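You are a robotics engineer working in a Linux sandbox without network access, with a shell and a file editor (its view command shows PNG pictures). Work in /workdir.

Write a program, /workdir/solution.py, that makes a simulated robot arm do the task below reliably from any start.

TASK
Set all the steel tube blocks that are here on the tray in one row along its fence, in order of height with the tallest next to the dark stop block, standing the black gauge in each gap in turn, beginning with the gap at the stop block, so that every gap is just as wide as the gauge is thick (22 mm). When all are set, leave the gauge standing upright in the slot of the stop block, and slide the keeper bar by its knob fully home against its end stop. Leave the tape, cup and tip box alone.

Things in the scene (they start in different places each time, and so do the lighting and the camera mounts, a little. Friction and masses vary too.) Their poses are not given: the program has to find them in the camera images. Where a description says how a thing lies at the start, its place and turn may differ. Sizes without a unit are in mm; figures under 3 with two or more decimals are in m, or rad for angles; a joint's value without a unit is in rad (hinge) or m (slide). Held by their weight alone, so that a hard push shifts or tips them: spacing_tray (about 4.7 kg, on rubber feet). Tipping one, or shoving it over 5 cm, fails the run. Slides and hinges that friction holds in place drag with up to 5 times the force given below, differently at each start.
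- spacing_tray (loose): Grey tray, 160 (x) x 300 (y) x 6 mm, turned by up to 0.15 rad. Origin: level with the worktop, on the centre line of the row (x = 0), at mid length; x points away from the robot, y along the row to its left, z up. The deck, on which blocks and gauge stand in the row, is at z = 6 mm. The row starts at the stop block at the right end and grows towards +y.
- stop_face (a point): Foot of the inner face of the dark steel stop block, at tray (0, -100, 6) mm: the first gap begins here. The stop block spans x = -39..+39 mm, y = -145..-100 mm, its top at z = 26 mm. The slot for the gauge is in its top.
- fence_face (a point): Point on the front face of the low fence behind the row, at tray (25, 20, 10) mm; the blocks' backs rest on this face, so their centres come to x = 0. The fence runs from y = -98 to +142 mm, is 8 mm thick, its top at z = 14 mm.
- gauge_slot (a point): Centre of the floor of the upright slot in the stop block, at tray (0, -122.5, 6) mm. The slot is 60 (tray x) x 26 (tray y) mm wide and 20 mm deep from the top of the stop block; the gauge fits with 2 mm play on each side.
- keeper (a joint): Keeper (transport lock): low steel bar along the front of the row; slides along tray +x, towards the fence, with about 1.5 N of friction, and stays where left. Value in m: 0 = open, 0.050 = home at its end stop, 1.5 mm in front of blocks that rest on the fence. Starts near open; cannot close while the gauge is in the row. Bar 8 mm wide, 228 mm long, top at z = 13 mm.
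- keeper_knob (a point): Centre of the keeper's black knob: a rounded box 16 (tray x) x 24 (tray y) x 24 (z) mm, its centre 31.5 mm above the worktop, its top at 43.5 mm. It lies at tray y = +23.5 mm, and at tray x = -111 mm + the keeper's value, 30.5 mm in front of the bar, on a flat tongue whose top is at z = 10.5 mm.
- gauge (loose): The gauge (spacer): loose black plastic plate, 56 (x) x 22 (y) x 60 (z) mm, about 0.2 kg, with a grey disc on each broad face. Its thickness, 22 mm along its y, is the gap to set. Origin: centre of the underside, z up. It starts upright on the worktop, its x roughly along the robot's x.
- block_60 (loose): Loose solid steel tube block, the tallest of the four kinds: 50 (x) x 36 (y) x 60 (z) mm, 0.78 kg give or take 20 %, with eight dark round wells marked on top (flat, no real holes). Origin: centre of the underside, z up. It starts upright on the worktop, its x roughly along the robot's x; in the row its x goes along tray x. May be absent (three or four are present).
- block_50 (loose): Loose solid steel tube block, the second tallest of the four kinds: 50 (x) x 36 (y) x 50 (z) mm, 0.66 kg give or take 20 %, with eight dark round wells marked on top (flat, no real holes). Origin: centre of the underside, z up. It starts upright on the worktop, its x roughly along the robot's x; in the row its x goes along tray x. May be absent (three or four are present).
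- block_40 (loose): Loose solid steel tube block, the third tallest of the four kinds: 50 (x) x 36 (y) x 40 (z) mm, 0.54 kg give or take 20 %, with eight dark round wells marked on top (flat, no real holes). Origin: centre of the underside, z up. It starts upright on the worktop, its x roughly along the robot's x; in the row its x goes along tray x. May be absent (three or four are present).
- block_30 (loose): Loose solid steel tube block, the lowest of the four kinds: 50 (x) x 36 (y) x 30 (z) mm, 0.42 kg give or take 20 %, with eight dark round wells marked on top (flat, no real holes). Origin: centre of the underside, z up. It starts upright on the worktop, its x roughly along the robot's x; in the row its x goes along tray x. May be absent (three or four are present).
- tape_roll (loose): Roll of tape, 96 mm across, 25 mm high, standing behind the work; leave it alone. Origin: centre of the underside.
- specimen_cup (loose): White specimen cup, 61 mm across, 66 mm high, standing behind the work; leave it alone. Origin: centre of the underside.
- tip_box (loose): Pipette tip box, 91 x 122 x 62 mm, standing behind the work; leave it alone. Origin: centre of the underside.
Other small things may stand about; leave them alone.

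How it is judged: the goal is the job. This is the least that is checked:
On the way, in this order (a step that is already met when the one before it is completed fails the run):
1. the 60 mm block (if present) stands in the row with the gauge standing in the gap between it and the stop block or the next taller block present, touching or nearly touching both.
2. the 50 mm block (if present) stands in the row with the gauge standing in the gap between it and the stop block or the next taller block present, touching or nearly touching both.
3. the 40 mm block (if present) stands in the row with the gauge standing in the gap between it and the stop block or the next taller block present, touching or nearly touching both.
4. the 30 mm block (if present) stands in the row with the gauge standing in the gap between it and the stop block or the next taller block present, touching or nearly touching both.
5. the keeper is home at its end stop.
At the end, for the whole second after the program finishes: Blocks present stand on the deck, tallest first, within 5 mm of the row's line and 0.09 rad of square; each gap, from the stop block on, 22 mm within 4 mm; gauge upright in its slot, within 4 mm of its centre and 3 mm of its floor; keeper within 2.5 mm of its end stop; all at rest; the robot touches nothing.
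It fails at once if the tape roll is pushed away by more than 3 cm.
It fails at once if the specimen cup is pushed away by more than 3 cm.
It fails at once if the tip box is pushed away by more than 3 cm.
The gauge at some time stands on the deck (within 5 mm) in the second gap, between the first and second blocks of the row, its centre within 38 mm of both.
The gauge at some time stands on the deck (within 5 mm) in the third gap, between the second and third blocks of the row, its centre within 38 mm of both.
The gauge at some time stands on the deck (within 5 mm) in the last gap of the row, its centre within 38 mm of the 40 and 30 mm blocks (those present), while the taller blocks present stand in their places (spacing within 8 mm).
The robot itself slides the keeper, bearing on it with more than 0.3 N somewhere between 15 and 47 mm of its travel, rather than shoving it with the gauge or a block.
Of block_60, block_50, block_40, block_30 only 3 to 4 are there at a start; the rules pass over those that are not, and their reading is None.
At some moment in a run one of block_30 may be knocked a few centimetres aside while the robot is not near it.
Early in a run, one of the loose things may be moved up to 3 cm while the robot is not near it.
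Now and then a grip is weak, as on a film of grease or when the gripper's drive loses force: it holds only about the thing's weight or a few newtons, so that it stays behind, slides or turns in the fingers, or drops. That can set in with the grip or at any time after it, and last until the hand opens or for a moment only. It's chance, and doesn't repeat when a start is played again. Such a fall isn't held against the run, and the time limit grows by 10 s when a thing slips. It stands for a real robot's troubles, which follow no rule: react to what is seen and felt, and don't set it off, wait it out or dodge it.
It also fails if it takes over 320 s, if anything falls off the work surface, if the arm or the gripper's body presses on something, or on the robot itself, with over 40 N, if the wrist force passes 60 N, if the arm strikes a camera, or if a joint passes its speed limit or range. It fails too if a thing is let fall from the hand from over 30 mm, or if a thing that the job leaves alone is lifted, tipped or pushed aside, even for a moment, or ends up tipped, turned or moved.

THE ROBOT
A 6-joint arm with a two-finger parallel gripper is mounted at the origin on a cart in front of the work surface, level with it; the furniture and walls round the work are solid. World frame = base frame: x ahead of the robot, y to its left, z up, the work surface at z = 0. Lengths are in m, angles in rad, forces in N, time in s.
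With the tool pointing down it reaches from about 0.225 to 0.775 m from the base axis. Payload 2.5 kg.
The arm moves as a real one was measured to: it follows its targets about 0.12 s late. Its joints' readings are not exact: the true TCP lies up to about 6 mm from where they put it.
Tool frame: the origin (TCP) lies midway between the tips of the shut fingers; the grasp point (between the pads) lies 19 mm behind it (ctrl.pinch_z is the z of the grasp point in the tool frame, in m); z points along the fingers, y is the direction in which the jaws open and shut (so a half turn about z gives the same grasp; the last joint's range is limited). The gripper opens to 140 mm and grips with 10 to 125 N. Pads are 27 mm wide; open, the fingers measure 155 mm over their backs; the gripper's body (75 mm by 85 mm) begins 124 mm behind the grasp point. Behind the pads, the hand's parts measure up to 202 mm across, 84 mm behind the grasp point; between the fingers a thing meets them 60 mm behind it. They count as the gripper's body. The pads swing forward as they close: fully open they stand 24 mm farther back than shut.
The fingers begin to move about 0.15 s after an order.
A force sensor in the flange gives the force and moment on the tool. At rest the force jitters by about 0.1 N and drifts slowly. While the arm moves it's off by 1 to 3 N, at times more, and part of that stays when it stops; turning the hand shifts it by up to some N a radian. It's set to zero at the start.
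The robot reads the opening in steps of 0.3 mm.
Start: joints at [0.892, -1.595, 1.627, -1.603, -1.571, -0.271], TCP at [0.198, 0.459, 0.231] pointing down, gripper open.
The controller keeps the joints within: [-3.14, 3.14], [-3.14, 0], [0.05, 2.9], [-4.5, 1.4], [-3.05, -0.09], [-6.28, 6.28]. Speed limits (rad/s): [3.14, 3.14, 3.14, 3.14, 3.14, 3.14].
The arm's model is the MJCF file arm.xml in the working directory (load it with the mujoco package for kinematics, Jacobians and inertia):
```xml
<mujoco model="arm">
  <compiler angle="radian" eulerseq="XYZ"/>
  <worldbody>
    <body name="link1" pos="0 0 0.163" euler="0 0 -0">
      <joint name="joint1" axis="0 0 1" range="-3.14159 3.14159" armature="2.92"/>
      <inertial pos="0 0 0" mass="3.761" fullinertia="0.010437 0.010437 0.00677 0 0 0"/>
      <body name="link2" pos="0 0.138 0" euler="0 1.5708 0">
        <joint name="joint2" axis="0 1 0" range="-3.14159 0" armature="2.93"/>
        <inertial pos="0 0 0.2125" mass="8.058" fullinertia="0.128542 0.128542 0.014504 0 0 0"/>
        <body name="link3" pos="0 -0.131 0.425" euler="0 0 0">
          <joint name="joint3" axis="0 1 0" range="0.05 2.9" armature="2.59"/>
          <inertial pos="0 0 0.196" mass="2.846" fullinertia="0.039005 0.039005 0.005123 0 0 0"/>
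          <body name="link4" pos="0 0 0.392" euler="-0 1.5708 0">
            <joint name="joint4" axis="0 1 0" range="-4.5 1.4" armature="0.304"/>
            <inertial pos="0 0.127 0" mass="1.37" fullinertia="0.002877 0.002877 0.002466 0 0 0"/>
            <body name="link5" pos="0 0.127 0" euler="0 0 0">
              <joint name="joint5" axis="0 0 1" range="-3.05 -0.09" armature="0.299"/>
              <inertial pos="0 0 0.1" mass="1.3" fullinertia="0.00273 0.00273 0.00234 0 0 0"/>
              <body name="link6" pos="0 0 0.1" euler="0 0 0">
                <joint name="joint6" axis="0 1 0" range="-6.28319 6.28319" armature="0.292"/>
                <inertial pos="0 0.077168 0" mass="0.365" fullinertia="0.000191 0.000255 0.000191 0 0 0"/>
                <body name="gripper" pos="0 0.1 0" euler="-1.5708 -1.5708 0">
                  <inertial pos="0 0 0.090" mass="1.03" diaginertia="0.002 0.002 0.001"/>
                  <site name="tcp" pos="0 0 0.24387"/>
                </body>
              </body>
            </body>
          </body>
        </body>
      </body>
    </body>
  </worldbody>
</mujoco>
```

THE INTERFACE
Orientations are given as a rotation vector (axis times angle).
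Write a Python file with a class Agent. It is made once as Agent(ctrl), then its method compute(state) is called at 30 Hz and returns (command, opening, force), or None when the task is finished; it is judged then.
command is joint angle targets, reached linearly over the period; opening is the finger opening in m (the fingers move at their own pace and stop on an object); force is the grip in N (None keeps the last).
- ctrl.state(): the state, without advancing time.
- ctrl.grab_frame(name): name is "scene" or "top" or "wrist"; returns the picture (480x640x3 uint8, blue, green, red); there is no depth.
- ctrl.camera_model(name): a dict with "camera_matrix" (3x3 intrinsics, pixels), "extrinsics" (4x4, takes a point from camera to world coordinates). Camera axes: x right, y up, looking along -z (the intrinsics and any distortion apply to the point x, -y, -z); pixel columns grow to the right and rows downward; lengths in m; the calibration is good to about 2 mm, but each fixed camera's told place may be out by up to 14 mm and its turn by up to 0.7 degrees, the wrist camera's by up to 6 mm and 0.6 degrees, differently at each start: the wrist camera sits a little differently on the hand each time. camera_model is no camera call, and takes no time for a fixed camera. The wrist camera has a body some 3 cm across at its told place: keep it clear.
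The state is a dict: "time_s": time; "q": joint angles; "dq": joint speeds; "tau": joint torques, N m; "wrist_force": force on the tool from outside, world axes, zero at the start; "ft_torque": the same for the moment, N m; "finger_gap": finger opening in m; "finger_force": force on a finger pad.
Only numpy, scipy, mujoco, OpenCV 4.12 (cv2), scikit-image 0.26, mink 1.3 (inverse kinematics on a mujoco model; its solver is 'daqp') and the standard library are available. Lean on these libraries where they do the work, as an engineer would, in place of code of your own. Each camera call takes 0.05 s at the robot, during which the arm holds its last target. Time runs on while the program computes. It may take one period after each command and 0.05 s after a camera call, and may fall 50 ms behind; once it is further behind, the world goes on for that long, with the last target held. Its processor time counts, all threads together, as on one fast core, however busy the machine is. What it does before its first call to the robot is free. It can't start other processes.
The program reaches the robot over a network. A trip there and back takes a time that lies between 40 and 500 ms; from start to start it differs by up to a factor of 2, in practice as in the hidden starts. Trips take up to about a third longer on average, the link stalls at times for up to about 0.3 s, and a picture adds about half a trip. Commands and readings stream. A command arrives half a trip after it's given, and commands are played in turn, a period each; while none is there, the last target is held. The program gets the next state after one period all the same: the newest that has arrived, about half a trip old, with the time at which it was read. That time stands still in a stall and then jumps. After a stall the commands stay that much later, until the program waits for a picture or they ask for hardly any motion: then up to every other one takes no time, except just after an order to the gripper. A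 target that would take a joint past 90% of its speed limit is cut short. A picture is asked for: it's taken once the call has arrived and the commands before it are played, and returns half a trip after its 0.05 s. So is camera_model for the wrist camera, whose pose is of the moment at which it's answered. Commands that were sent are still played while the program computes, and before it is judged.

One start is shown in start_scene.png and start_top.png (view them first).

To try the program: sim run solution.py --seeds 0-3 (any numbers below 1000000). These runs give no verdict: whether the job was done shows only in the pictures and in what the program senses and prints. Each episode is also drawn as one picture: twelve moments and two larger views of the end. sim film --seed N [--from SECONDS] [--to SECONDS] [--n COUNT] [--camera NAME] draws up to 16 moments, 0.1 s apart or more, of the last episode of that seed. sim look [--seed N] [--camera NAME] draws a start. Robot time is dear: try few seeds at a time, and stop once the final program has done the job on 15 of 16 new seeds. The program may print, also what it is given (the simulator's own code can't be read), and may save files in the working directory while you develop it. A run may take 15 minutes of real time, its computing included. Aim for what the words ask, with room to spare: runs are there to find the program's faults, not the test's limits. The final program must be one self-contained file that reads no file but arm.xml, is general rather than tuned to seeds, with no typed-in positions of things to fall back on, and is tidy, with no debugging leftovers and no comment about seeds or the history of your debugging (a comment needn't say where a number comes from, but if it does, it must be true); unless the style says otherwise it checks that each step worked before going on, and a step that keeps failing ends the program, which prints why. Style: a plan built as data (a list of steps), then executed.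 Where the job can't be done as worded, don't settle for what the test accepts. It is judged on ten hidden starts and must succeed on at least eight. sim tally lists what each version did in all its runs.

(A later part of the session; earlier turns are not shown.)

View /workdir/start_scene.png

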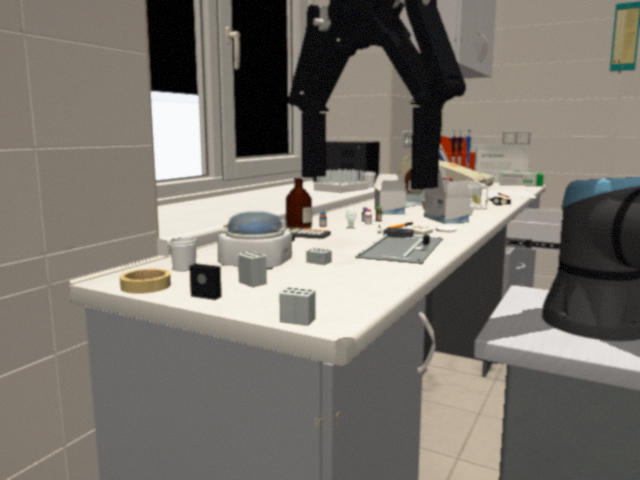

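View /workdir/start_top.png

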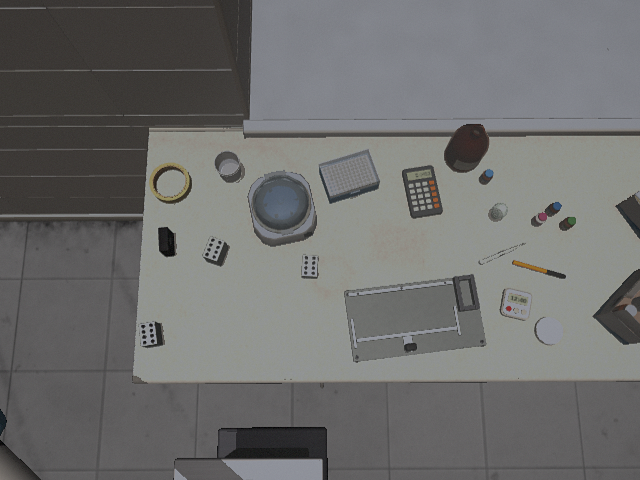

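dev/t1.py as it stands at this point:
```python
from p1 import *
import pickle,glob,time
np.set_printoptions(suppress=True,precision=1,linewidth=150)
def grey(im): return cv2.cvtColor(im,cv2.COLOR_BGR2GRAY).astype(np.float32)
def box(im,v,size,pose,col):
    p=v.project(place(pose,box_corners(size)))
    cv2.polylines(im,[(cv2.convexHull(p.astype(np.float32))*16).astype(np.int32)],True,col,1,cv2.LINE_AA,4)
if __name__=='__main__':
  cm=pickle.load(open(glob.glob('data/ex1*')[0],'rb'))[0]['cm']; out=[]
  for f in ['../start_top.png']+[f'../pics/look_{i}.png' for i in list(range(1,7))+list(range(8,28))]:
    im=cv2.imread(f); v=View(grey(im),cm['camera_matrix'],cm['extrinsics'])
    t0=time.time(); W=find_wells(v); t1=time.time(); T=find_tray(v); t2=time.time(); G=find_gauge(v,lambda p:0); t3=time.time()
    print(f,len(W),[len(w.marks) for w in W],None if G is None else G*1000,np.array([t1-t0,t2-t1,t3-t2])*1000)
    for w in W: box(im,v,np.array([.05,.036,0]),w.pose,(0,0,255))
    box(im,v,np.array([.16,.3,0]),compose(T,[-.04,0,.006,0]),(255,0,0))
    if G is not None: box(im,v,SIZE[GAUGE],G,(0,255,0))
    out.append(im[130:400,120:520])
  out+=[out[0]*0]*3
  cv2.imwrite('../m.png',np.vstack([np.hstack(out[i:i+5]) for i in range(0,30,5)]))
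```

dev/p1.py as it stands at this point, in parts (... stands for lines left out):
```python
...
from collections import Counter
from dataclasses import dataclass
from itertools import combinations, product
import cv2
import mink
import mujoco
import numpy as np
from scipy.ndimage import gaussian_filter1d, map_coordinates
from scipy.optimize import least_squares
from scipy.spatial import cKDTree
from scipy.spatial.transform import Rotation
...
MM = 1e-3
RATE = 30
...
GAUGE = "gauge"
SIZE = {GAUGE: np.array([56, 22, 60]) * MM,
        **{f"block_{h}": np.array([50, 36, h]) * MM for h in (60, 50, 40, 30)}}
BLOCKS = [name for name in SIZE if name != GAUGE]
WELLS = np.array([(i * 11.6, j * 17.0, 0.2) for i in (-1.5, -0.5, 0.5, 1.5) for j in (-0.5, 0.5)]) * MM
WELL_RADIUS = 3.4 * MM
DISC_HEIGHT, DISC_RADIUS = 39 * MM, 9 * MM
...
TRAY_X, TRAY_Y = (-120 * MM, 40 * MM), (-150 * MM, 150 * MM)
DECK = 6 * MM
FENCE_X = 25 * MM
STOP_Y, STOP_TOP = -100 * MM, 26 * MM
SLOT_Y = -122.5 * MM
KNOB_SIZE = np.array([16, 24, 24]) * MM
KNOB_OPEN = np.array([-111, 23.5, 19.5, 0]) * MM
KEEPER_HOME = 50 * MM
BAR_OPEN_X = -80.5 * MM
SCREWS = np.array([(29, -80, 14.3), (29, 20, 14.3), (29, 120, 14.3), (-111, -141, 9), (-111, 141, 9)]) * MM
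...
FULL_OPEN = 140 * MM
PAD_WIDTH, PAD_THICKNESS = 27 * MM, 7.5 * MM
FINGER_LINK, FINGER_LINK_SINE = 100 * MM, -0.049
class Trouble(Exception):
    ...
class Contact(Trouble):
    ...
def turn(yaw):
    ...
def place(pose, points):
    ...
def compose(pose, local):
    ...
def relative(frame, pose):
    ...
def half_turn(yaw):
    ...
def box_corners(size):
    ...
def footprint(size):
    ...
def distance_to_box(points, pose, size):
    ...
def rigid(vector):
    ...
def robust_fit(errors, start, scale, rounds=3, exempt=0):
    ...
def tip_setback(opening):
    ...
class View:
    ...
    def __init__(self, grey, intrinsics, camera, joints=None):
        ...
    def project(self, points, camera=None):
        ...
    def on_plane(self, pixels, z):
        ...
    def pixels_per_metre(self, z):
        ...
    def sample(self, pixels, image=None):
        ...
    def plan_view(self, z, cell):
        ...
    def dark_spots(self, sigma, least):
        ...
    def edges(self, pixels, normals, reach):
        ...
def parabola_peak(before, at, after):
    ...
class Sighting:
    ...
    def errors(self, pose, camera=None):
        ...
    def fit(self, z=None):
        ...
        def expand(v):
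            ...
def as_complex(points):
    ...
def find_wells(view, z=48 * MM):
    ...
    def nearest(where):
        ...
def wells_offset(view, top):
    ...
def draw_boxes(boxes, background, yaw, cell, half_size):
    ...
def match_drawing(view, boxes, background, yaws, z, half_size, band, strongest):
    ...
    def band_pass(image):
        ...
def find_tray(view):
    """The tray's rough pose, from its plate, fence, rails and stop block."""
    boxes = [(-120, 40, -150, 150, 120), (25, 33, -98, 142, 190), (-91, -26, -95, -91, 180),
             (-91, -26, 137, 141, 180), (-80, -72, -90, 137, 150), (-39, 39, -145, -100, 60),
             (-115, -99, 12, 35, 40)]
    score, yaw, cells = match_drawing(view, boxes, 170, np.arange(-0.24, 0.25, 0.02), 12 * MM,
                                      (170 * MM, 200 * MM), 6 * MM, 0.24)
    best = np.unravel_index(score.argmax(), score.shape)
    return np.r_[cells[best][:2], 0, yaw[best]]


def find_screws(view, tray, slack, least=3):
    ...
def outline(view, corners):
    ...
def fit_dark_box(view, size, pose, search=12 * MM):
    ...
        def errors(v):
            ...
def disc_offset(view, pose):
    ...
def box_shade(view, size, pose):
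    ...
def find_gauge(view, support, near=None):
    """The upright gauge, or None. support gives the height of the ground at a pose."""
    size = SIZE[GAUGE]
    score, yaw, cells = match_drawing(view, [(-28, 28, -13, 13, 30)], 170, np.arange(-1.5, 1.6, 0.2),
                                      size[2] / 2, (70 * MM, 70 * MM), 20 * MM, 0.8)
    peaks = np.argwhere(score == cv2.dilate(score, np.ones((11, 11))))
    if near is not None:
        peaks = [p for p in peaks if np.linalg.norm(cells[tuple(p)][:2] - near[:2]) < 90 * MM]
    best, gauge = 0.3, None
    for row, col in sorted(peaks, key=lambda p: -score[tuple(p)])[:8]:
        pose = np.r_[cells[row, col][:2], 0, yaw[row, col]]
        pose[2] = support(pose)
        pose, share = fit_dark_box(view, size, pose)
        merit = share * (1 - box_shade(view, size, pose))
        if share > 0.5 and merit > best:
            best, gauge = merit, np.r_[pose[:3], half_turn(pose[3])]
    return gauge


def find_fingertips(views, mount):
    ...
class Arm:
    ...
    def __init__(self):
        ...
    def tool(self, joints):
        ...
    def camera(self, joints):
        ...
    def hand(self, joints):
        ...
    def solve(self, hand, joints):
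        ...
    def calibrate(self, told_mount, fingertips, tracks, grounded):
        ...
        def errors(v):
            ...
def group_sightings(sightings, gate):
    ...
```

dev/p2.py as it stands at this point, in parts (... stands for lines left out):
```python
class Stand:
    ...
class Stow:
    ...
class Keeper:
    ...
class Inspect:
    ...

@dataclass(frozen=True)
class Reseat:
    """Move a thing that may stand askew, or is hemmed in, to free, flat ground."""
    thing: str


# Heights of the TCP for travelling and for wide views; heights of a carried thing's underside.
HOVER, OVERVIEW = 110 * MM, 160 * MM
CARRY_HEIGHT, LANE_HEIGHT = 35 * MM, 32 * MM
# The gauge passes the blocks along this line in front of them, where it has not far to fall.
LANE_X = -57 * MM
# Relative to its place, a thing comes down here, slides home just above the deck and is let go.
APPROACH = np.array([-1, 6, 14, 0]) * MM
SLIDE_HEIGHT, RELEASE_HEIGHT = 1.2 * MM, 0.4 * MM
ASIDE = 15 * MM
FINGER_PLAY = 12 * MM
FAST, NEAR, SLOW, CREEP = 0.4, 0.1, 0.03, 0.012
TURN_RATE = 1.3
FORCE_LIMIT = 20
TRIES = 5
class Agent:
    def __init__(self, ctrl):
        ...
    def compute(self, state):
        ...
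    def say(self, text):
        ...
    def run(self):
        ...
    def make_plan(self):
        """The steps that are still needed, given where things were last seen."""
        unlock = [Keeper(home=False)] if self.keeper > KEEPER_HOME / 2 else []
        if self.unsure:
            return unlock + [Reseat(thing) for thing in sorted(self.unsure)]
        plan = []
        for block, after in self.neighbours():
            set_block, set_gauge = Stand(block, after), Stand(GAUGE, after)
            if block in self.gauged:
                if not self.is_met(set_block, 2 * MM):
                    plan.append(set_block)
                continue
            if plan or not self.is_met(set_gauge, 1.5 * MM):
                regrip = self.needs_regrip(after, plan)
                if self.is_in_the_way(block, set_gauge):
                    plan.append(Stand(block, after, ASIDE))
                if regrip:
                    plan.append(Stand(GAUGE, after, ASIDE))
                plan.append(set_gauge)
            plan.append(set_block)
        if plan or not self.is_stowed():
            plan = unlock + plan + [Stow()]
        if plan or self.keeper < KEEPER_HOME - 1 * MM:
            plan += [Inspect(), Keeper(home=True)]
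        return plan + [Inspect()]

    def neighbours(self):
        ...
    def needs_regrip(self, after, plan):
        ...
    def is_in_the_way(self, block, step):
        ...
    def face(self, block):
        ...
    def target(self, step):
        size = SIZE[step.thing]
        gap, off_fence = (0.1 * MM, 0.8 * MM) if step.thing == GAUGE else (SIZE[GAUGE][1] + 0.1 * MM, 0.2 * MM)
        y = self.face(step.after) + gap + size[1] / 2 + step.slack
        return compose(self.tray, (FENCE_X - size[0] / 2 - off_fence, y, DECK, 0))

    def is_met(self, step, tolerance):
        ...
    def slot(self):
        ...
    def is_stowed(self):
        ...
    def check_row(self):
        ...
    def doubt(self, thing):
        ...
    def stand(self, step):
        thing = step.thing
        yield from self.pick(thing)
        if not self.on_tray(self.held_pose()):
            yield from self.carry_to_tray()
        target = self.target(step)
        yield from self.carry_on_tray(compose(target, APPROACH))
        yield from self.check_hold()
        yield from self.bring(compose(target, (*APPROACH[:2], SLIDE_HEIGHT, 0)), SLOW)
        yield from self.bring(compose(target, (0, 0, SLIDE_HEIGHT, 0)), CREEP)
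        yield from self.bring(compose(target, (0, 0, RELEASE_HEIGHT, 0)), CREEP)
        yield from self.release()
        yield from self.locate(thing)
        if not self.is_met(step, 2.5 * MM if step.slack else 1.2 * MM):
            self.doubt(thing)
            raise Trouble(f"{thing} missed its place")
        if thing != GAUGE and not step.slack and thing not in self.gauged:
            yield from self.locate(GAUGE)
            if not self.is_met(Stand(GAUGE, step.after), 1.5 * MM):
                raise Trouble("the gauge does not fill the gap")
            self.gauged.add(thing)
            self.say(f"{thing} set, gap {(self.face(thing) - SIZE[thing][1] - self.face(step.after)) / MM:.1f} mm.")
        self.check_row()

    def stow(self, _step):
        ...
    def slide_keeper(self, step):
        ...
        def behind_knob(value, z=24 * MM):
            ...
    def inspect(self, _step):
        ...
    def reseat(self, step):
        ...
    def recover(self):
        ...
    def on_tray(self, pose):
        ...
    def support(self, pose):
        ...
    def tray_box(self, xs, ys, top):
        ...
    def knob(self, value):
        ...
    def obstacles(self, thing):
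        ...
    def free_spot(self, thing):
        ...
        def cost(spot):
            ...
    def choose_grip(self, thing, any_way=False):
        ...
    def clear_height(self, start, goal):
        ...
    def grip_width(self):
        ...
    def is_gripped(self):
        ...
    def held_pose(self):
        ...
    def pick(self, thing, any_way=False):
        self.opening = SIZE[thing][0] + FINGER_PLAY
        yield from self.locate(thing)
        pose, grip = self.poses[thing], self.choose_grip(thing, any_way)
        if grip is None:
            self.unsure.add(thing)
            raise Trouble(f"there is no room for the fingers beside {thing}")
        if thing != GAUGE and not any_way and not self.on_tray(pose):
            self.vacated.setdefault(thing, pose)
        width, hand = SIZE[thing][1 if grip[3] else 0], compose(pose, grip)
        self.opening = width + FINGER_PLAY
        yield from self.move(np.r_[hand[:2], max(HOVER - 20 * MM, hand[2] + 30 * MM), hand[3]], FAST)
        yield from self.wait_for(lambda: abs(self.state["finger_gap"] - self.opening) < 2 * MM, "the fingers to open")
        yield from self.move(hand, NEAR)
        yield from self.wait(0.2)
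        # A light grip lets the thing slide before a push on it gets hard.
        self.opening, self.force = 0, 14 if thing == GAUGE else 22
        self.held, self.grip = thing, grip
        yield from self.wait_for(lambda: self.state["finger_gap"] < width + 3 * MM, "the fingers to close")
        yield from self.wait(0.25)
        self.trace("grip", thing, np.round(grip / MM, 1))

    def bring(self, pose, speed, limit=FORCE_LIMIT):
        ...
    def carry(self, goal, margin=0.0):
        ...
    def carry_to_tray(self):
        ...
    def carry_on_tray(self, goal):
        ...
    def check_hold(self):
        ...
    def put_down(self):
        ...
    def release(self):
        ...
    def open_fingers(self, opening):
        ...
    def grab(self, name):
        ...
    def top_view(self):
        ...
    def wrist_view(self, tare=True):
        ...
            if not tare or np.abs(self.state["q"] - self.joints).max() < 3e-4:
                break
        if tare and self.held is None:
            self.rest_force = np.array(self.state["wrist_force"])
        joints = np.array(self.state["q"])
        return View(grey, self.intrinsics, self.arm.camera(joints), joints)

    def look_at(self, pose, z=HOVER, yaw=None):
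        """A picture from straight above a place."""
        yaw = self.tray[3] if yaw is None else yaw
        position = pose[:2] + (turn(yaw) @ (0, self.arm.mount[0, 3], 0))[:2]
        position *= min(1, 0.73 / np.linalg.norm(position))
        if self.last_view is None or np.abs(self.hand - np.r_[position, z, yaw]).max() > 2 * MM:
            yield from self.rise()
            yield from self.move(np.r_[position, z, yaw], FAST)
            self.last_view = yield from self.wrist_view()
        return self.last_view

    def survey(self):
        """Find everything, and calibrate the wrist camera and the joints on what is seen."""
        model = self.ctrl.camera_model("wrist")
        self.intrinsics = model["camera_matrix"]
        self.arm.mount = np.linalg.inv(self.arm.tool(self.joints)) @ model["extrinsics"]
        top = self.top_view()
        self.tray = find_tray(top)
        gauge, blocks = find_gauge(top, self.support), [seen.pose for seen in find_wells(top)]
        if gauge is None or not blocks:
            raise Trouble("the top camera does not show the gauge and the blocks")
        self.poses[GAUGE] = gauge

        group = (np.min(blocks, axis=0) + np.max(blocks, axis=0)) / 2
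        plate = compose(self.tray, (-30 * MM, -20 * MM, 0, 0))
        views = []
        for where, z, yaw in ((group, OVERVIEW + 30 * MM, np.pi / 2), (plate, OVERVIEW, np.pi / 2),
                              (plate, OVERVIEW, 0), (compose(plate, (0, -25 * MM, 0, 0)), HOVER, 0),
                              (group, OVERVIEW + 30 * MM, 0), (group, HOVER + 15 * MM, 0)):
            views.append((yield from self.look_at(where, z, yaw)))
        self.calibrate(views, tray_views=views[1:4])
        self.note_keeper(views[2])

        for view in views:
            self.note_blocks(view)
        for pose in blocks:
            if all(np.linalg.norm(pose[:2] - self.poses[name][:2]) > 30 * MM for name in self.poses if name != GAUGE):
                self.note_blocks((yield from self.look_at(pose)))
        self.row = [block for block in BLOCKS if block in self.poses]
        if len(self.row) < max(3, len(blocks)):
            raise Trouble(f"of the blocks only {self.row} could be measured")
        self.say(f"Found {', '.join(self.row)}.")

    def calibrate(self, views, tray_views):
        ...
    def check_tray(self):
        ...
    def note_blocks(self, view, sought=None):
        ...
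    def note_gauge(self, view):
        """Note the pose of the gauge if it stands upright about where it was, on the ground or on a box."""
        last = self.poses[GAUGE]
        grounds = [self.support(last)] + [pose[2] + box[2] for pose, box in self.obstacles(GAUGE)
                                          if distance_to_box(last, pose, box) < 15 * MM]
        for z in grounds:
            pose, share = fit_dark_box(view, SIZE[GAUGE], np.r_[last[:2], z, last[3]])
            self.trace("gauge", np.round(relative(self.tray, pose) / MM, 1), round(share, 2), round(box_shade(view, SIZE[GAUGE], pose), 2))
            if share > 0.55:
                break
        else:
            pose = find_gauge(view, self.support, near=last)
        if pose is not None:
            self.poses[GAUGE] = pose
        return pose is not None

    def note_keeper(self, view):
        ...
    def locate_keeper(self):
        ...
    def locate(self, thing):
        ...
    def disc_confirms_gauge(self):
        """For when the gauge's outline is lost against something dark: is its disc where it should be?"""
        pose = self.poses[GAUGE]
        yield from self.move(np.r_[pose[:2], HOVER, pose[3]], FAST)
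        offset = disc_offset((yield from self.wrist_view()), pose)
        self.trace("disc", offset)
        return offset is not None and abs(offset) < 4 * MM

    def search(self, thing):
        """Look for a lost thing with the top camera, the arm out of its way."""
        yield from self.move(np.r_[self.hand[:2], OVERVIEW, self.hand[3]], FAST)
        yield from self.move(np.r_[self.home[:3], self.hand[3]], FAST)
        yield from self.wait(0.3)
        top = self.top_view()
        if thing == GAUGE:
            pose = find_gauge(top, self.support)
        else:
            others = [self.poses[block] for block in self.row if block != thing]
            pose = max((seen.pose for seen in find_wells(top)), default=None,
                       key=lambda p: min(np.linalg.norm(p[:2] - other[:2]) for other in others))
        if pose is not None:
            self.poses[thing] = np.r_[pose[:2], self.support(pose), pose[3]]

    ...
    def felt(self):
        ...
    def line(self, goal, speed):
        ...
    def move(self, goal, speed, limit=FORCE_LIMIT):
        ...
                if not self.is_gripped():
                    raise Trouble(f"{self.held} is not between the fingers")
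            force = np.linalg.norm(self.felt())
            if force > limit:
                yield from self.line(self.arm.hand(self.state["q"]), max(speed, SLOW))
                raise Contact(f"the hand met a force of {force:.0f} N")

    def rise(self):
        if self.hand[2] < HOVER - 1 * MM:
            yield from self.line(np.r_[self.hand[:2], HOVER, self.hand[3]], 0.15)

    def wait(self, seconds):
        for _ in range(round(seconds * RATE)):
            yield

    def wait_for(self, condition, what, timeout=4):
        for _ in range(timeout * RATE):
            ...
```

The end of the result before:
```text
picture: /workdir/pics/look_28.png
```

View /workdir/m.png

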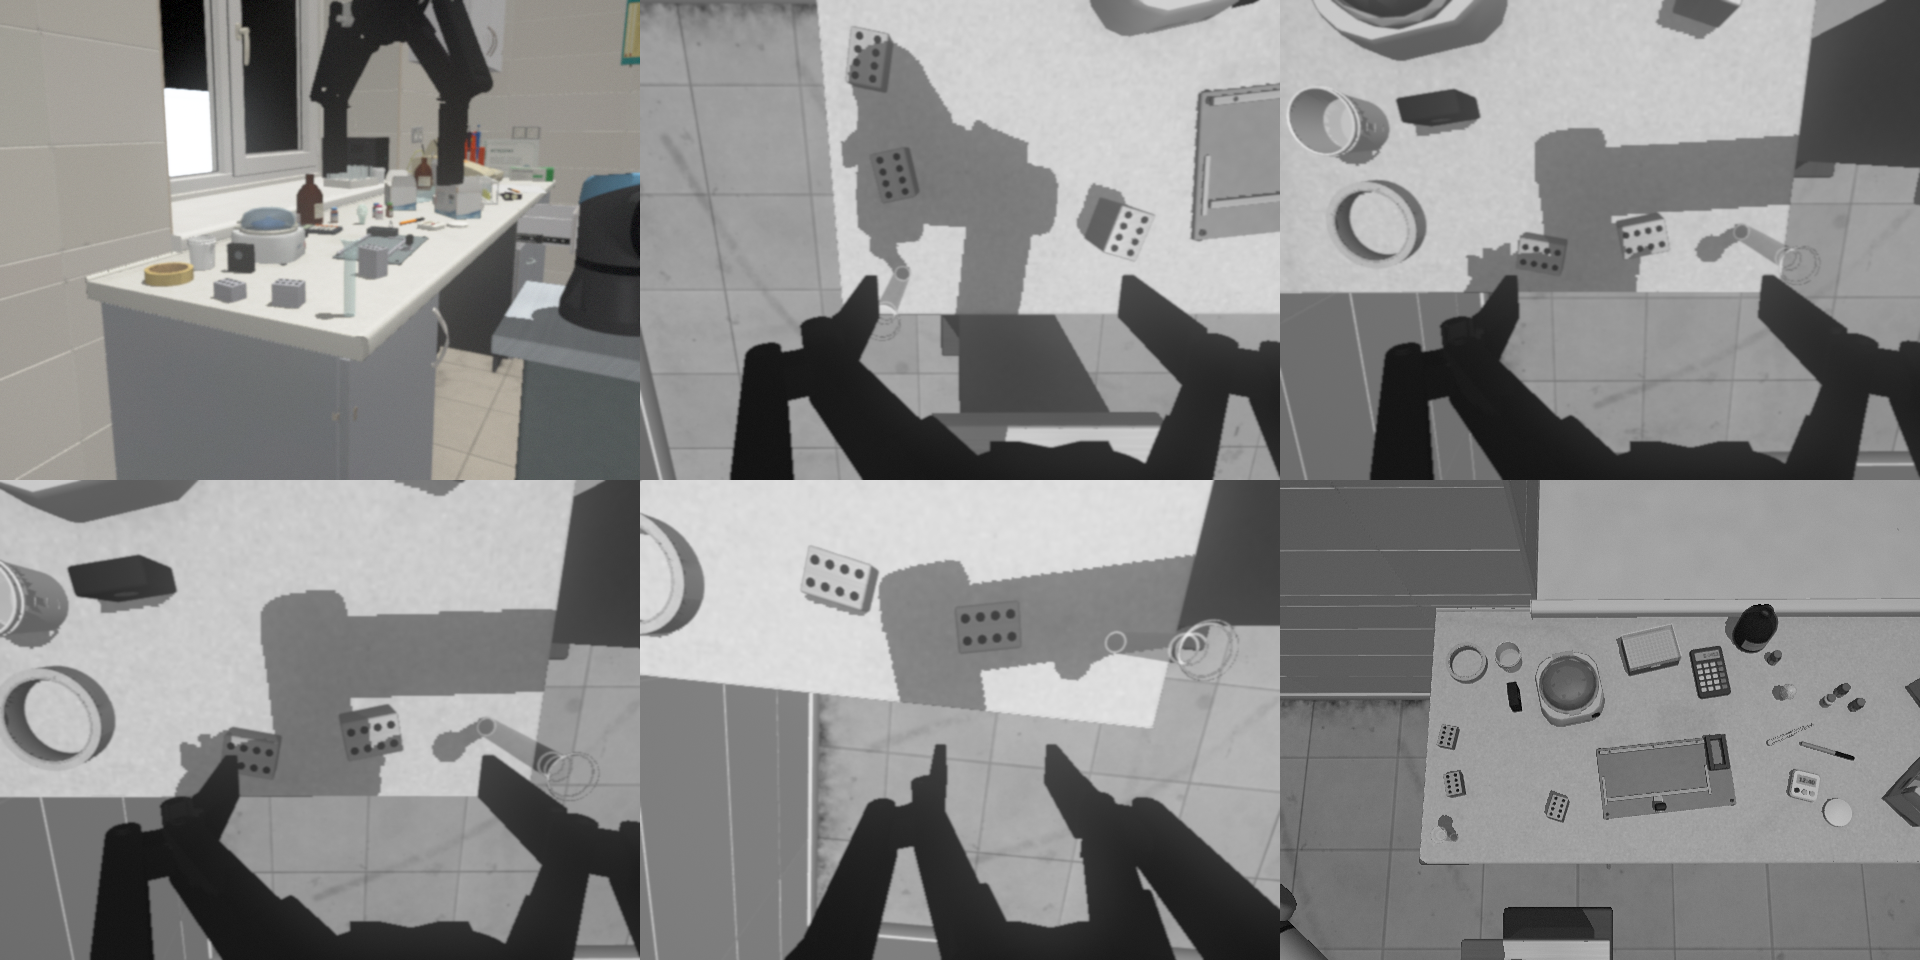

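```bash
cd /workdir/dev; python - <<'E'
from t1 import *
rec,log=pickle.load(open(glob.glob(f'data/run_2234959_1795*')[0],'rb'))
a=Arm(); a.mount=rec[20]['mount']; a.offsets=rec[20]['off']
V={i:View(rec[i]['g'].astype(np.float32),rec[i]['K'],a.camera(rec[i]['q'])) for i in (1,5,6,20)}
for name,obs in (('top',{5:(520,263),6:(574,296),20:(570,171),1:(243,325)}),('base',{5:(461,232),6:(486,246),20:(476,162),1:(262,273)})):
    o=least_squares(lambda p:np.concatenate([V[i].project(p)-u for i,u in obs.items()]),[.37,.2,.1]); print(name,o.x*1000,o.fun)
print(rec[20]['poses'])
E
cd ..; for s in $(seq 100 147); do sim look --seed $s --camera top >/dev/null; done; cd dev; sed -e "s/for f in .*/for f in [f'..\/pics\/look_{i}.png' for i in range(29,77)]:/" -e "s/out+=\[out\[0\]\*0\]\*3/out=[cv2.resize(o,None,fx=.8,fy=.8) for o in out]/" -e "s/out\[i:i+5\]) for i in range(0,30,5)/out[i:i+6]) for i in range(0,48,6)/" t1.py > t7.py; python t7.py | grep -c None
```

View /workdir/m.png

```text
top [364.  184.5 124. ] [ 0.9  0.9  0.2 -1.3 -0.3 -0.6 -1.7 -0.8]
base [366.9 184.7   3. ] [ 0.2 -0.5  0.3  0.4 -0.6 -0.1 -0.1  0.3]
{'gauge': array([ 0.5, -0.3,  0. ,  0.1]), 'block_60': array([ 0.5, -0.3,  0. ,  0.1]), 'block_40': array([0.5, 0.2, 0. , 0.2]), 'block_30': array([ 0.6,  0.2,  0. , -0.2])}
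0
```

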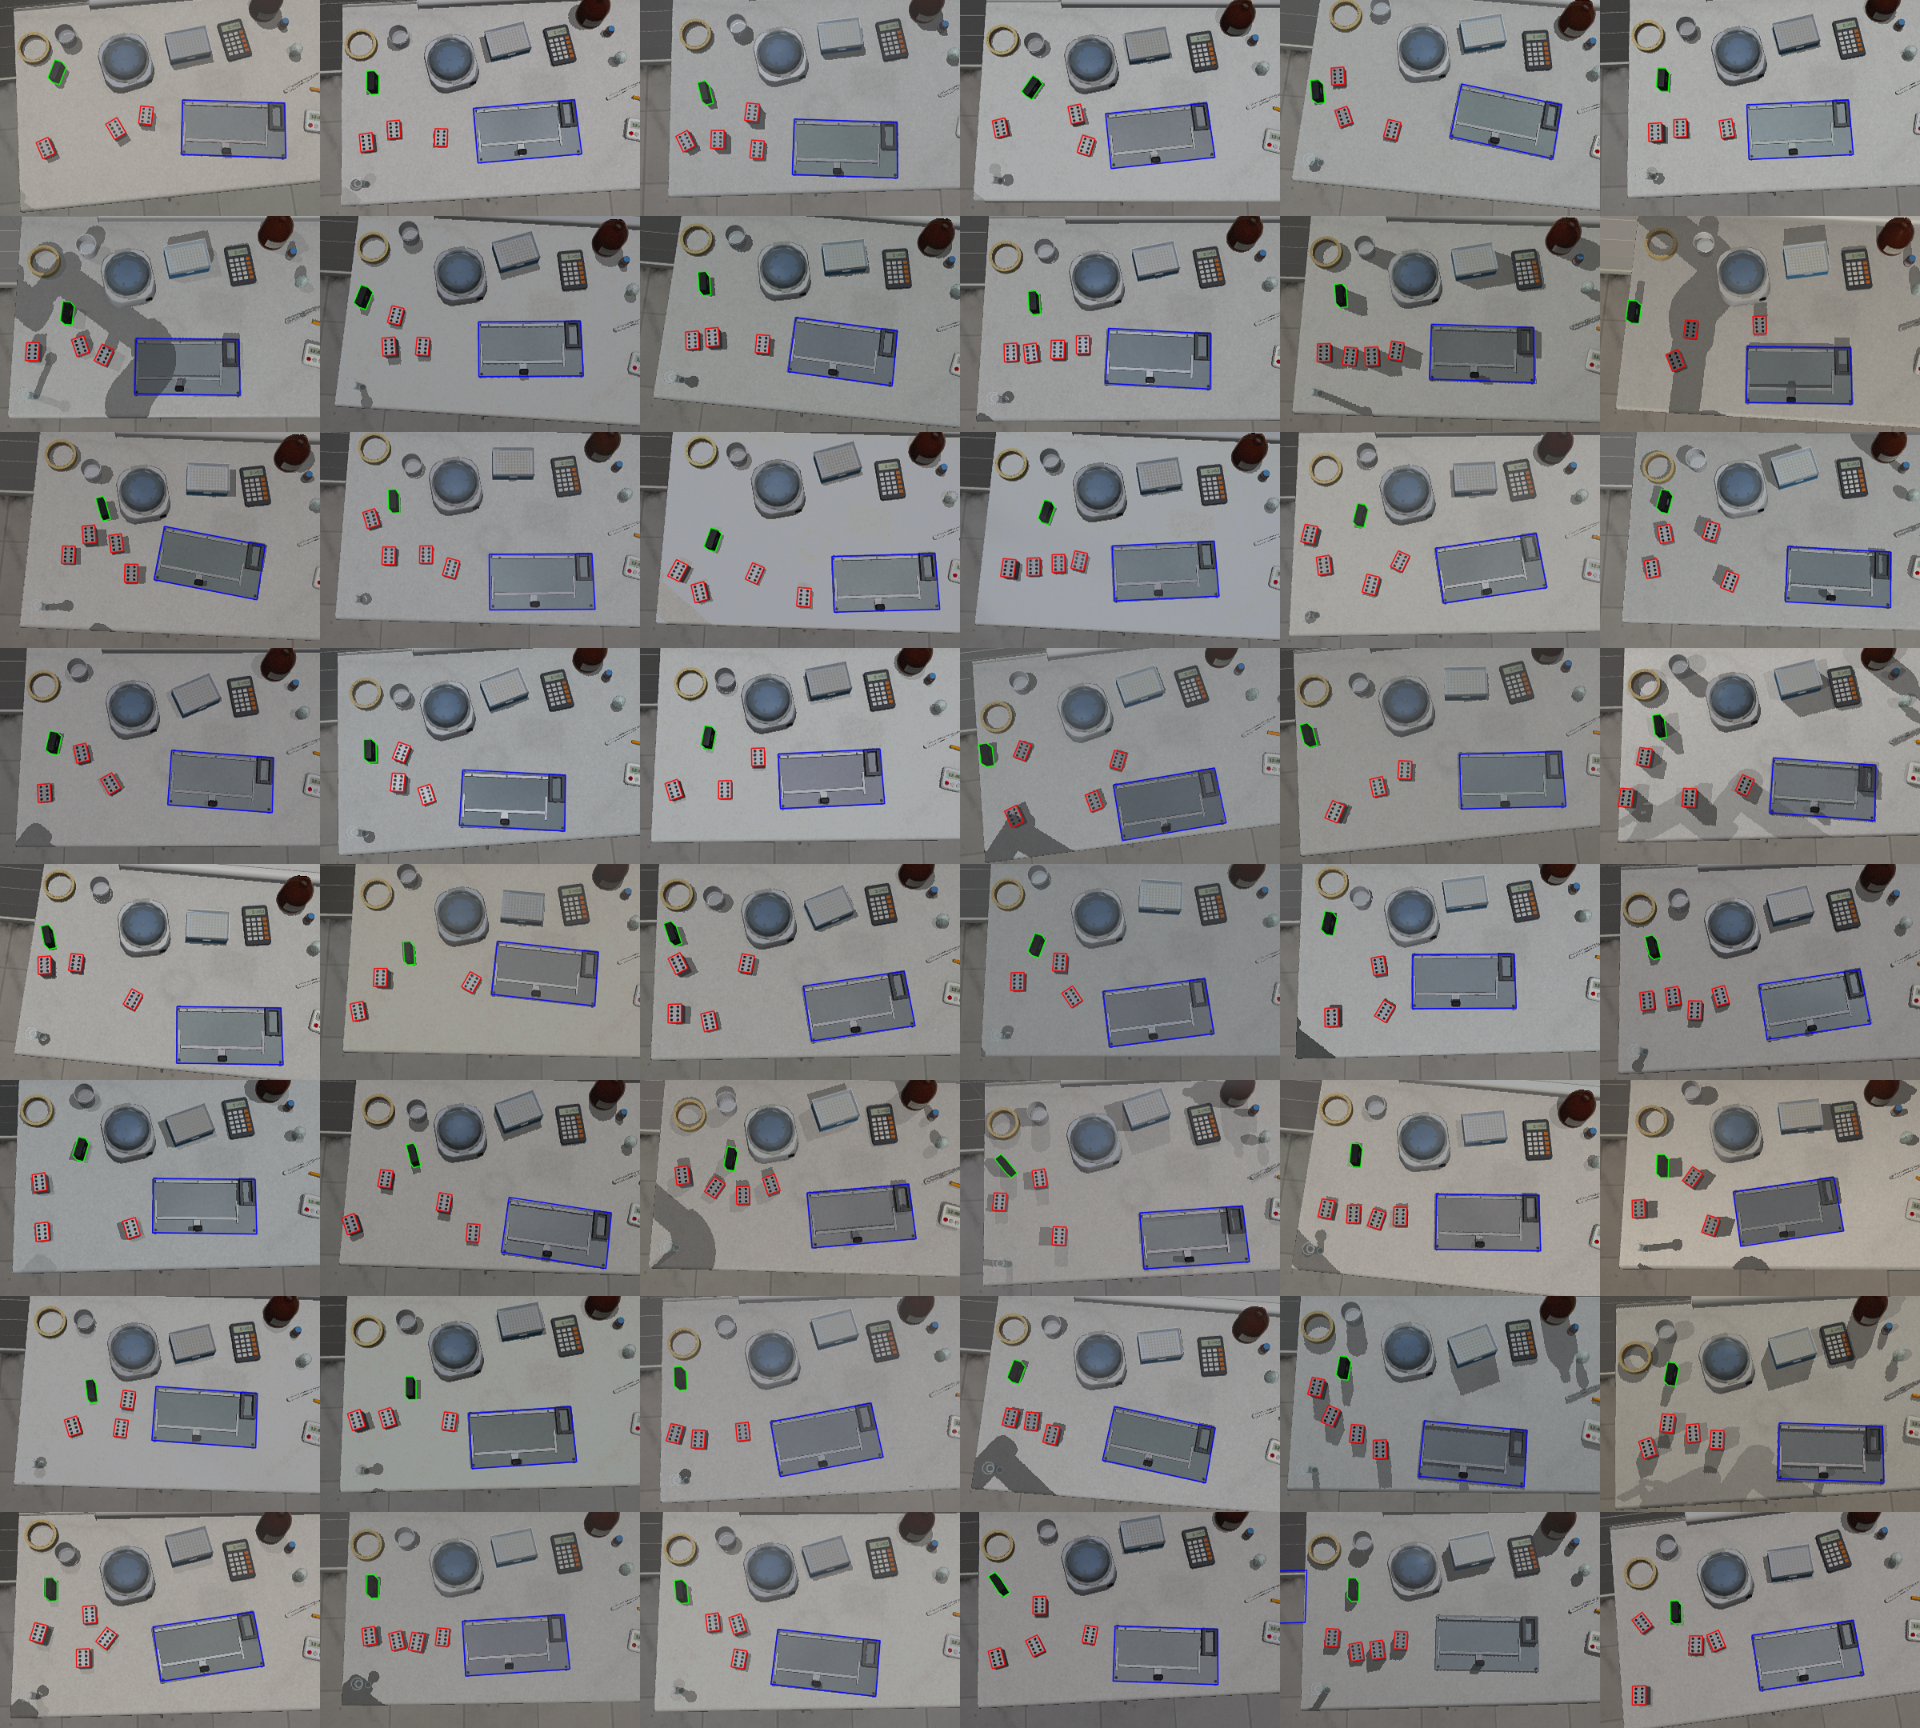

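```bash
cd /workdir/dev; cat > t8.py <<'E'
from t1 import *
import p1
cm=pickle.load(open(glob.glob('data/ex1*')[0],'rb'))[0]['cm']
V=[View(grey(cv2.imread(f'../pics/look_{i}.png')),cm['camera_matrix'],cm['extrinsics']) for i in list(range(1,7))+list(range(8,28))+list(range(29,77))]
base=[(-120, 40, -150, 150, 120), (25, 33, -98, 142, 190), (-91, -26, -95, -91, 180),(-91, -26, 137, 141, 180), (-80, -72, -90, 137, 150), (-39, 39, -145, -100, 60),(-115, -99, 12, 35, 40)]
alt=[(-120, 40, -150, 150, 125), (25, 33, -98, 142, 190), (-91, -26, -95, -91, 180),(-91, -26, 137, 141, 180), (-80, -71, -90, 137, 180), (-39, 39, -145, -100, 80),(-30,30,-135,-110,110),(-115, -99, 12, 35, 40)]
ref=None
for name,boxes,band,st in (('a',alt,6,.12),('b',base,6,.24),('c',base,6,.06),('d',alt,6,.05),('e',alt,12,.1)):
    r=[];P=[]
    for v in V:
        sc,yaw,cells=match_drawing(v,boxes,170,np.arange(-0.24, 0.25, 0.04),12*MM,(170*MM,200*MM),band*MM,st)
        b=np.unravel_index(sc.argmax(),sc.shape); far=np.linalg.norm(cells-cells[b],axis=2)>.03
        r.append(sc[far].max()/sc[b]); P.append(cells[b][:2])
    P=np.array(P); print(name,np.sort(r)[-8:].round(2)*100,np.median(r),(P[:,1]>0).sum())
E
python t8.py
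```

```text
a [72. 72. 72. 74. 75. 75. 76. 95.] 0.58312917 0
b [81. 82. 82. 83. 86. 88. 89. 99.] 0.6140507 1
c [70. 72. 72. 75. 76. 76. 78. 93.] 0.56931007 0
d [65. 67. 68. 69. 69. 70. 73. 87.] 0.56282634 0
e [58. 58. 61. 62. 66. 67. 70. 74.] 0.51580125 0
```

```bash
cd /workdir/dev; python - <<'E'
def sub(s,a,b):
    assert s.count(a)==1,(s.count(a),a); return s.replace(a,b)
def between(s,a,b,new):
    i=s.index(a); j=s.index(b,i); return s[:i]+new+s[j:]
s=open('p1.py').read()
s=between(s,"    boxes = [(-120, 40","    score, yaw, cells",'''    boxes = [(-120, 40, -150, 150, 125), (25, 33, -98, 142, 190), (-91, -26, -95, -91, 180),
             (-91, -26, 137, 141, 180), (-80, -71, -90, 137, 180), (-39, 39, -145, -100, 80),
             (-30, 30, -135, -110, 110), (-115, -99, 12, 35, 40)]
''')
s=sub(s,"200 * MM), 6 * MM, 0.24)","200 * MM), 12 * MM, 0.1)")
open('p1.py','w').write(s)
s=open('p2.py').read()
s=sub(s,"# Heights of the TCP for travelling and for wide views; heights of a carried thing's underside.\nHOVER, OVERVIEW = 110 * MM, 160 * MM\n",
"# Heights of the TCP: over the tray, and for wide views and over the worktop, where taller things stand about.\nHOVER, OVERVIEW = 110 * MM, 160 * MM\n# Heights of a carried thing's underside.\n")
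s=sub(s,"(0.1 * MM, 0.8 * MM) if step.thing == GAUGE else (SIZE[GAUGE][1] + 0.1 * MM, 0.2 * MM)","(0, 0.8 * MM) if step.thing == GAUGE else (SIZE[GAUGE][1] - 0.1 * MM, 0)")
s=sub(s,"not self.is_met(set_gauge, 1.5 * MM)","not self.is_met(set_gauge, 2 * MM)")
s=sub(s,"2.5 * MM if step.slack else 1.2 * MM","2.5 * MM if step.slack else 1.5 * MM")
s=sub(s,'''            if not self.is_met(Stand(GAUGE, step.after), 1.5 * MM):''','''            if not self.is_met(Stand(GAUGE, step.after), 2 * MM):''')
s=sub(s,'''        if pose is not None:
            self.poses[GAUGE] = pose
        return pose is not None
''','''        if pose is None:
            return False
        self.poses[GAUGE] = pose
        # Between two faces that just fit it, the faces tell its place better than its outline does.
        for block, after in self.neighbours():
            if self.is_met(Stand(GAUGE, after), 2.5 * MM) and self.is_met(Stand(block, after), 1 * MM):
                y = (self.face(after) + self.face(block) - SIZE[block][1]) / 2
                self.poses[GAUGE] = compose(self.tray, (relative(self.tray, pose)[0], y, DECK, 0))
        return True
''')
s=sub(s,"    def look_at(self, pose, z=HOVER, yaw=None):","    def look_at(self, pose, z=None, yaw=None):")
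s=sub(s,"        yaw = self.tray[3] if yaw is None else yaw\n","        z = z or self.travel_height(pose)\n        yaw = self.tray[3] if yaw is None else yaw\n")
s=between(s,"    def rise(self):","    def wait(self",'''    def travel_height(self, pose):
        return HOVER if distance_to_box(pose, *self.tray_box(TRAY_X, TRAY_Y, DECK)) < 70 * MM else OVERVIEW

    def rise(self):
        z = self.travel_height(self.hand)
        if self.hand[2] < z - 1 * MM:
            yield from self.line(np.r_[self.hand[:2], z, self.hand[3]], 0.15)

''')
s=sub(s,"yield from self.move(np.r_[hand[:2], max(HOVER - 20 * MM, hand[2] + 30 * MM), hand[3]], FAST)\n","yield from self.move(np.r_[hand[:2], max(self.hand[2], hand[2] + 30 * MM), hand[3]], FAST)\n")
s=sub(s,"(group, HOVER + 15 * MM, 0)","(group, OVERVIEW - 20 * MM, 0)")
s=sub(s,"np.r_[pose[:2], HOVER, pose[3]], FAST","np.r_[pose[:2], self.hand[2], pose[3]], FAST")
open('p2.py','w').write(s)
E
cat > t9.py <<'E'
from t1 import *
for f in sorted(glob.glob('data/run_*')):
    rec,log=pickle.load(open(f,'rb')); o=[]
    for i in (2,3,4):
        x=rec[i]; v=View(x['g'].astype(np.float32),x['K'],x['cam']); T=find_tray(v); s=find_screws(v,T,8*MM)
        o.append(((T-rec[9]['tray'])*1000,s and len(s.marks)))
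    print(o)
E
python t9.py | sed s/array//g
cat > inj.py <<'E'

_Dbg=Agent
class Agent(_Dbg):
    """dev only: scripted drops and knocks to exercise the recovery"""
    def __init__(s,ctrl):
        s.drops=list(DROPS); s.knocks=list(KNOCKS); s.dropping=0; super().__init__(ctrl)
    def compute(s,st):
        r=super().compute(st)
        if r is None: return r
        if s.held and s.drops and not s.dropping:
            name,cond=s.drops[0]
            if s.held==name and cond(*(relative(s.tray,s.held_pose())[:3]/MM),s):
                s.drops.pop(0); s.dropping=7; print('INJECT drop',name,np.round(relative(s.tray,s.held_pose())/MM))
        if s.dropping:
            s.dropping-=1; return r[0],SIZE[s.held or GAUGE][0]+.003,r[2]
        return r
    def inspect(s,step):
        if s.knocks and s.knocks[0][0]==(s.keeper>.025):
            _,dx,dy=s.knocks.pop(0); old=s.poses['block_30'].copy(); print('INJECT knock')
            yield from s.pick('block_30'); yield from s.bring(compose(old,(0,0,.001,0)),NEAR); yield from s.bring(compose(old,(dx,dy,.001,.2 if dx else 0)),SLOW); yield from s.release()
            s.poses['block_30']=old
        yield from super().inspect(step)
E
cd ..; mk(){ (cat dev/p1.py dev/p2.py dev/tail.py; echo "$2"; cat dev/inj.py) > dev/$1.py; }
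mk injA "DROPS=[('gauge',lambda x,y,z,s:x<-50 and -75<y<-60 and s.gauged),('block_50',lambda x,y,z,s:140<y<175 and z<40),('gauge',lambda x,y,z,s:x<-50 and -10<y<10 and len(s.gauged)==2)];KNOCKS=[]"
mk injB "DROPS=[('gauge',lambda x,y,z,s:x<-50 and y<-105 and len(s.gauged)==len(s.row))];KNOCKS=[(False,-.02,-.012),(True,0,.02)]"
(sim run dev/injA.py --seeds 21 > outA.txt; sim run dev/injB.py --seeds 23 > outB.txt); grep -v ' grip \| release \| push ' outA.txt outB.txt -h
```

```text
[(([-5.9, -4.5, -0. ,  7. ]), 5), (([-3.4,  4.6, -0. ,  7. ]), 5), (([141. , 208.4,  -0. , 287. ]), None)]
[(([-1.4,  1.9,  0. , 17.2]), 5), (([ 1.1,  3.5,  0. , 17.2]), 5), (([ 1.1,  2.7,  0. , 17.2]), 5)]
[(([-1.8, -1.2,  0. , 18.5]), 5), (([-1.8,  2.9,  0. , 18.5]), 5), (([-1.8,  2.1,  0. , 18.5]), 5)]
[(([ 1.1, -2.1, -0. ,  8.2]), 5), (([-1.4,  1.9, -0. ,  8.2]), 4), (([-3.9,  1.3, -0. , 28.2]), 5)]
[(([-3.9, -2.5, -0. ,  1.1]), 5), (([-1.4,  4.1, -0. ,  1.1]), 5), (([-1.4,  1.8, -0. ,  1.1]), 5)]
[(([-3. , -0.5, -0. , 17. ]), 4), (([-0.5,  3.6, -0. , 17. ]), 3), (([-0.5,  3.8, -0. , 17. ]), 4)]
[(([ 2.6, -5. , -0. , -4.1]), 5), (([-2.4, -0.9, -0. , -4.1]), 4), (([-2.4, -0.8, -0. , -4.1]), 5)]
[(([-2. ,  5.4,  0. ,  4.1]), 5), (([5.5, 2. , 0. , 4.1]), 5), (([5.5, 1.9, 0. , 4.1]), 5)]
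seed 21: ran (121.28 s, 1.54 s of it while the program computed)
  peaks (forces smoothed over 0.04 s; joint_speed as a share of its limit): {'wrist_N': 11.4, 'joint_speed': 0.46}
  printed:
    tag 2241031_2474
        10.3 #6 cal [3, 3, 3, 3, 3] [ 0.  50.2 59.7 39.8 30.4] [ 0.   3.7  3.4 -4.  -0.6  3.7] [-0.8  0.7  1.4] [ 526. -265.    0. -128.]
        10.3 #6 knob 0.78 4.8
    [ 10.3 s] Found block_60, block_50, block_40, block_30.
        12.9 #7 gauge [ 68.6 420.   -0.  176.5] 0.03 0.64
        13.8 #8 gauge [ 65.4 401.   -0.  176.6] 1.0 0.29
        24.8 #10 hold gauge 0.5
        28.7 #11 gauge [ -3.8 -88.9   6.    2.4] 1.0 0.29
        30.6 #12 block_60 True [-49.3 293.3  -0.  -69.7]
        39.6 #13 hold block_60 -0.5
        43.5 #14 block_60 True [ -0.4 -59.8   6.    0.2]
        44.4 #15 gauge [ -3.8 -88.9   6.    0.8] 0.99 0.29
    [ 44.4 s] block_60 set, gap 22.1 mm.
        44.4 #15 gauge [ -3.8 -88.9   6.    0.8] 0.99 0.29
    INJECT drop gauge [-57. -75.  32.   0.]
    [ 48.8 s] Stand(thing='gauge', after='block_60', slack=0.015): gauge is not between the fingers.
        51.2 #17 gauge [ -56.5  -40.8    6.  -291.3] 0.96 0.35
        51.2 #17 gauge [ -56.5  -40.8    6.  -291.4] 0.96 0.35
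        65.9 #19 gauge [-18.3  -8.9   6.  -22.1] 0.99 0.35
        66.6 #20 gauge [-18.4  -8.9   6.  -21.5] 0.99 0.36
        70.3 #21 hold gauge -2.5
        74.1 #22 gauge [ -3.2 -31.2   6.    1. ] 0.95 0.28
        75.7 #23 block_50 True [-79.2 221.8  -0.  210.2]
    INJECT drop block_50 [ -4. 173.  35.  -0.]
    [ 80.9 s] Stand(thing='block_50', after='block_60', slack=0.0): block_50 is not between the fingers.
        83.3 #25 block_50 False [ -2.8 120.6  35.    0.2]
        88.1 #27 block_50 False [-106.5  395.6   -0.   486.7]
    [ 88.1 s] While looking again: block_50 was not found standing upright.
        88.1 #27 block_50 False [-106.5  395.6   -0.   486.7]
        92.0 #29 block_50 False [-106.3  396.2   -0.   486.8]
    [ 92.0 s] Stand(thing='block_50', after='block_60', slack=0.0): block_50 was not found standing upright.
        94.5 #31 gauge [ -3.2 -31.3   6.    1.7] 0.95 0.29
        96.5 #32 block_50 False [-106.3  396.2   -0.   486.8]
       100.4 #34 block_50 False [-106.5  395.9   -0.   483.5]
    [100.4 s] Stand(thing='block_50', after='block_60', slack=0.0): block_50 was not found standing upright.
       102.9 #36 gauge [ -3.2 -31.3   6.   -1.4] 0.95 0.29
       104.9 #37 block_50 False [-106.5  395.9   -0.   483.5]
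       108.8 #39 block_50 False [-106.5  395.8   -0.   484.2]
    [108.8 s] Stand(thing='block_50', after='block_60', slack=0.0): block_50 was not found standing upright.
       111.3 #41 gauge [ -3.2 -31.3   6.   -0.4] 0.95 0.29
       113.3 #42 block_50 False [-106.5  395.8   -0.   484.2]
       117.5 #44 block_50 False [-106.4  396.1   -0.   484.1]
    [117.5 s] Stand(thing='block_50', after='block_60', slack=0.0): block_50 was not found standing upright.
       120.0 #46 gauge [ -3.2 -31.3   6.    0.1] 0.95 0.29
    [120.0 s] Stopped: Stand(thing='block_50', after='block_60', slack=0.0) failed 5 times.
seed 21 drawn, picture: /workdir/pics/film_11_21.png
1 run
seed 23: stopped at 112.54 s: the force at the wrist passed 60 N (112.54 s, 1.19 s of it while the program computed)
  peaks (forces smoothed over 0.04 s; joint_speed as a share of its limit): {'wrist_N': 60.15, 'joint_speed': 0.51}
  printed:
    tag 2242305_2495
        10.4 #6 cal [3, 3, 3, 3] [ 0.  39.7 60.1 29.9] [ 0.   5.3  1.8 -3.7 -1.1  3.8] [ 1.7 -0.3  4.2] [ 486. -325.    0. -121.]
        10.4 #6 knob 0.22 7.7
    [ 10.4 s] Found block_60, block_40, block_30.
        12.8 #7 gauge [ -0.6 477.5  -0.   66.3] 1.0 0.18
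        24.4 #9 hold gauge -4.8
        28.2 #10 gauge [ -3.5 -88.8   6.   -0.2] 0.99 0.24
        30.4 #11 block_60 True [ -77.8  397.    -0.  -229.3]
        39.7 #12 hold block_60 -3.5
        43.7 #13 block_60 True [ -0.3 -59.8   6.   -0.7]
        44.5 #14 gauge [ -3.5 -88.7   6.   -1.2] 0.96 0.27
    [ 44.5 s] block_60 set, gap 22.1 mm.
        44.5 #14 gauge [ -3.5 -88.7   6.   -1.2] 0.96 0.27
        51.0 #15 hold gauge 0.2
        55.1 #16 gauge [ -3.9 -15.6   6.   -2.2] 1.0 0.25
        55.1 #16 gauge [ -3.9 -15.6   6.   -2.2] 1.0 0.25
        58.7 #17 hold gauge -0.2
        62.7 #18 gauge [ -3.9 -30.7   6.   -1.8] 1.0 0.24
        64.2 #19 block_40 True [  41.2  204.6   -0.  -280.4]
        72.3 #20 hold block_40 -0.5
        76.5 #21 block_40 True [-0.4 -1.5  6.   0.4]
        77.5 #22 gauge [ -3.9 -30.8   6.   -1.3] 1.0 0.24
    [ 77.5 s] block_40 set, gap 22.3 mm.
        77.5 #22 gauge [ -3.9 -30.8   6.   -1.3] 1.0 0.24
        83.7 #23 hold gauge 1.0
        87.6 #24 gauge [-3.9 27.6  6.  -2.4] 1.0 0.23
        89.7 #25 block_30 True [-152.9  466.9   -0.   412.3]
        90.8 #26 block_30 True [-153.   466.9   -0.   412. ]
       100.5 #27 hold block_30 -0.5
       104.7 #28 block_30 True [-0.5 56.6  6.  -2.7]
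       105.6 #29 gauge [-3.9 27.5  6.  -1.1] 0.99 0.23
    [105.6 s] block_30 set, gap 22.2 mm.
       105.6 #29 gauge [-3.9 27.5  6.  -1.1] 0.99 0.23
    INJECT drop gauge [ -57. -107.   36.    0.]
    [112.3 s] Stow(): the hand met a force of 22 N.
seed 23 drawn, picture: /workdir/pics/film_12_23.png
1 run
```

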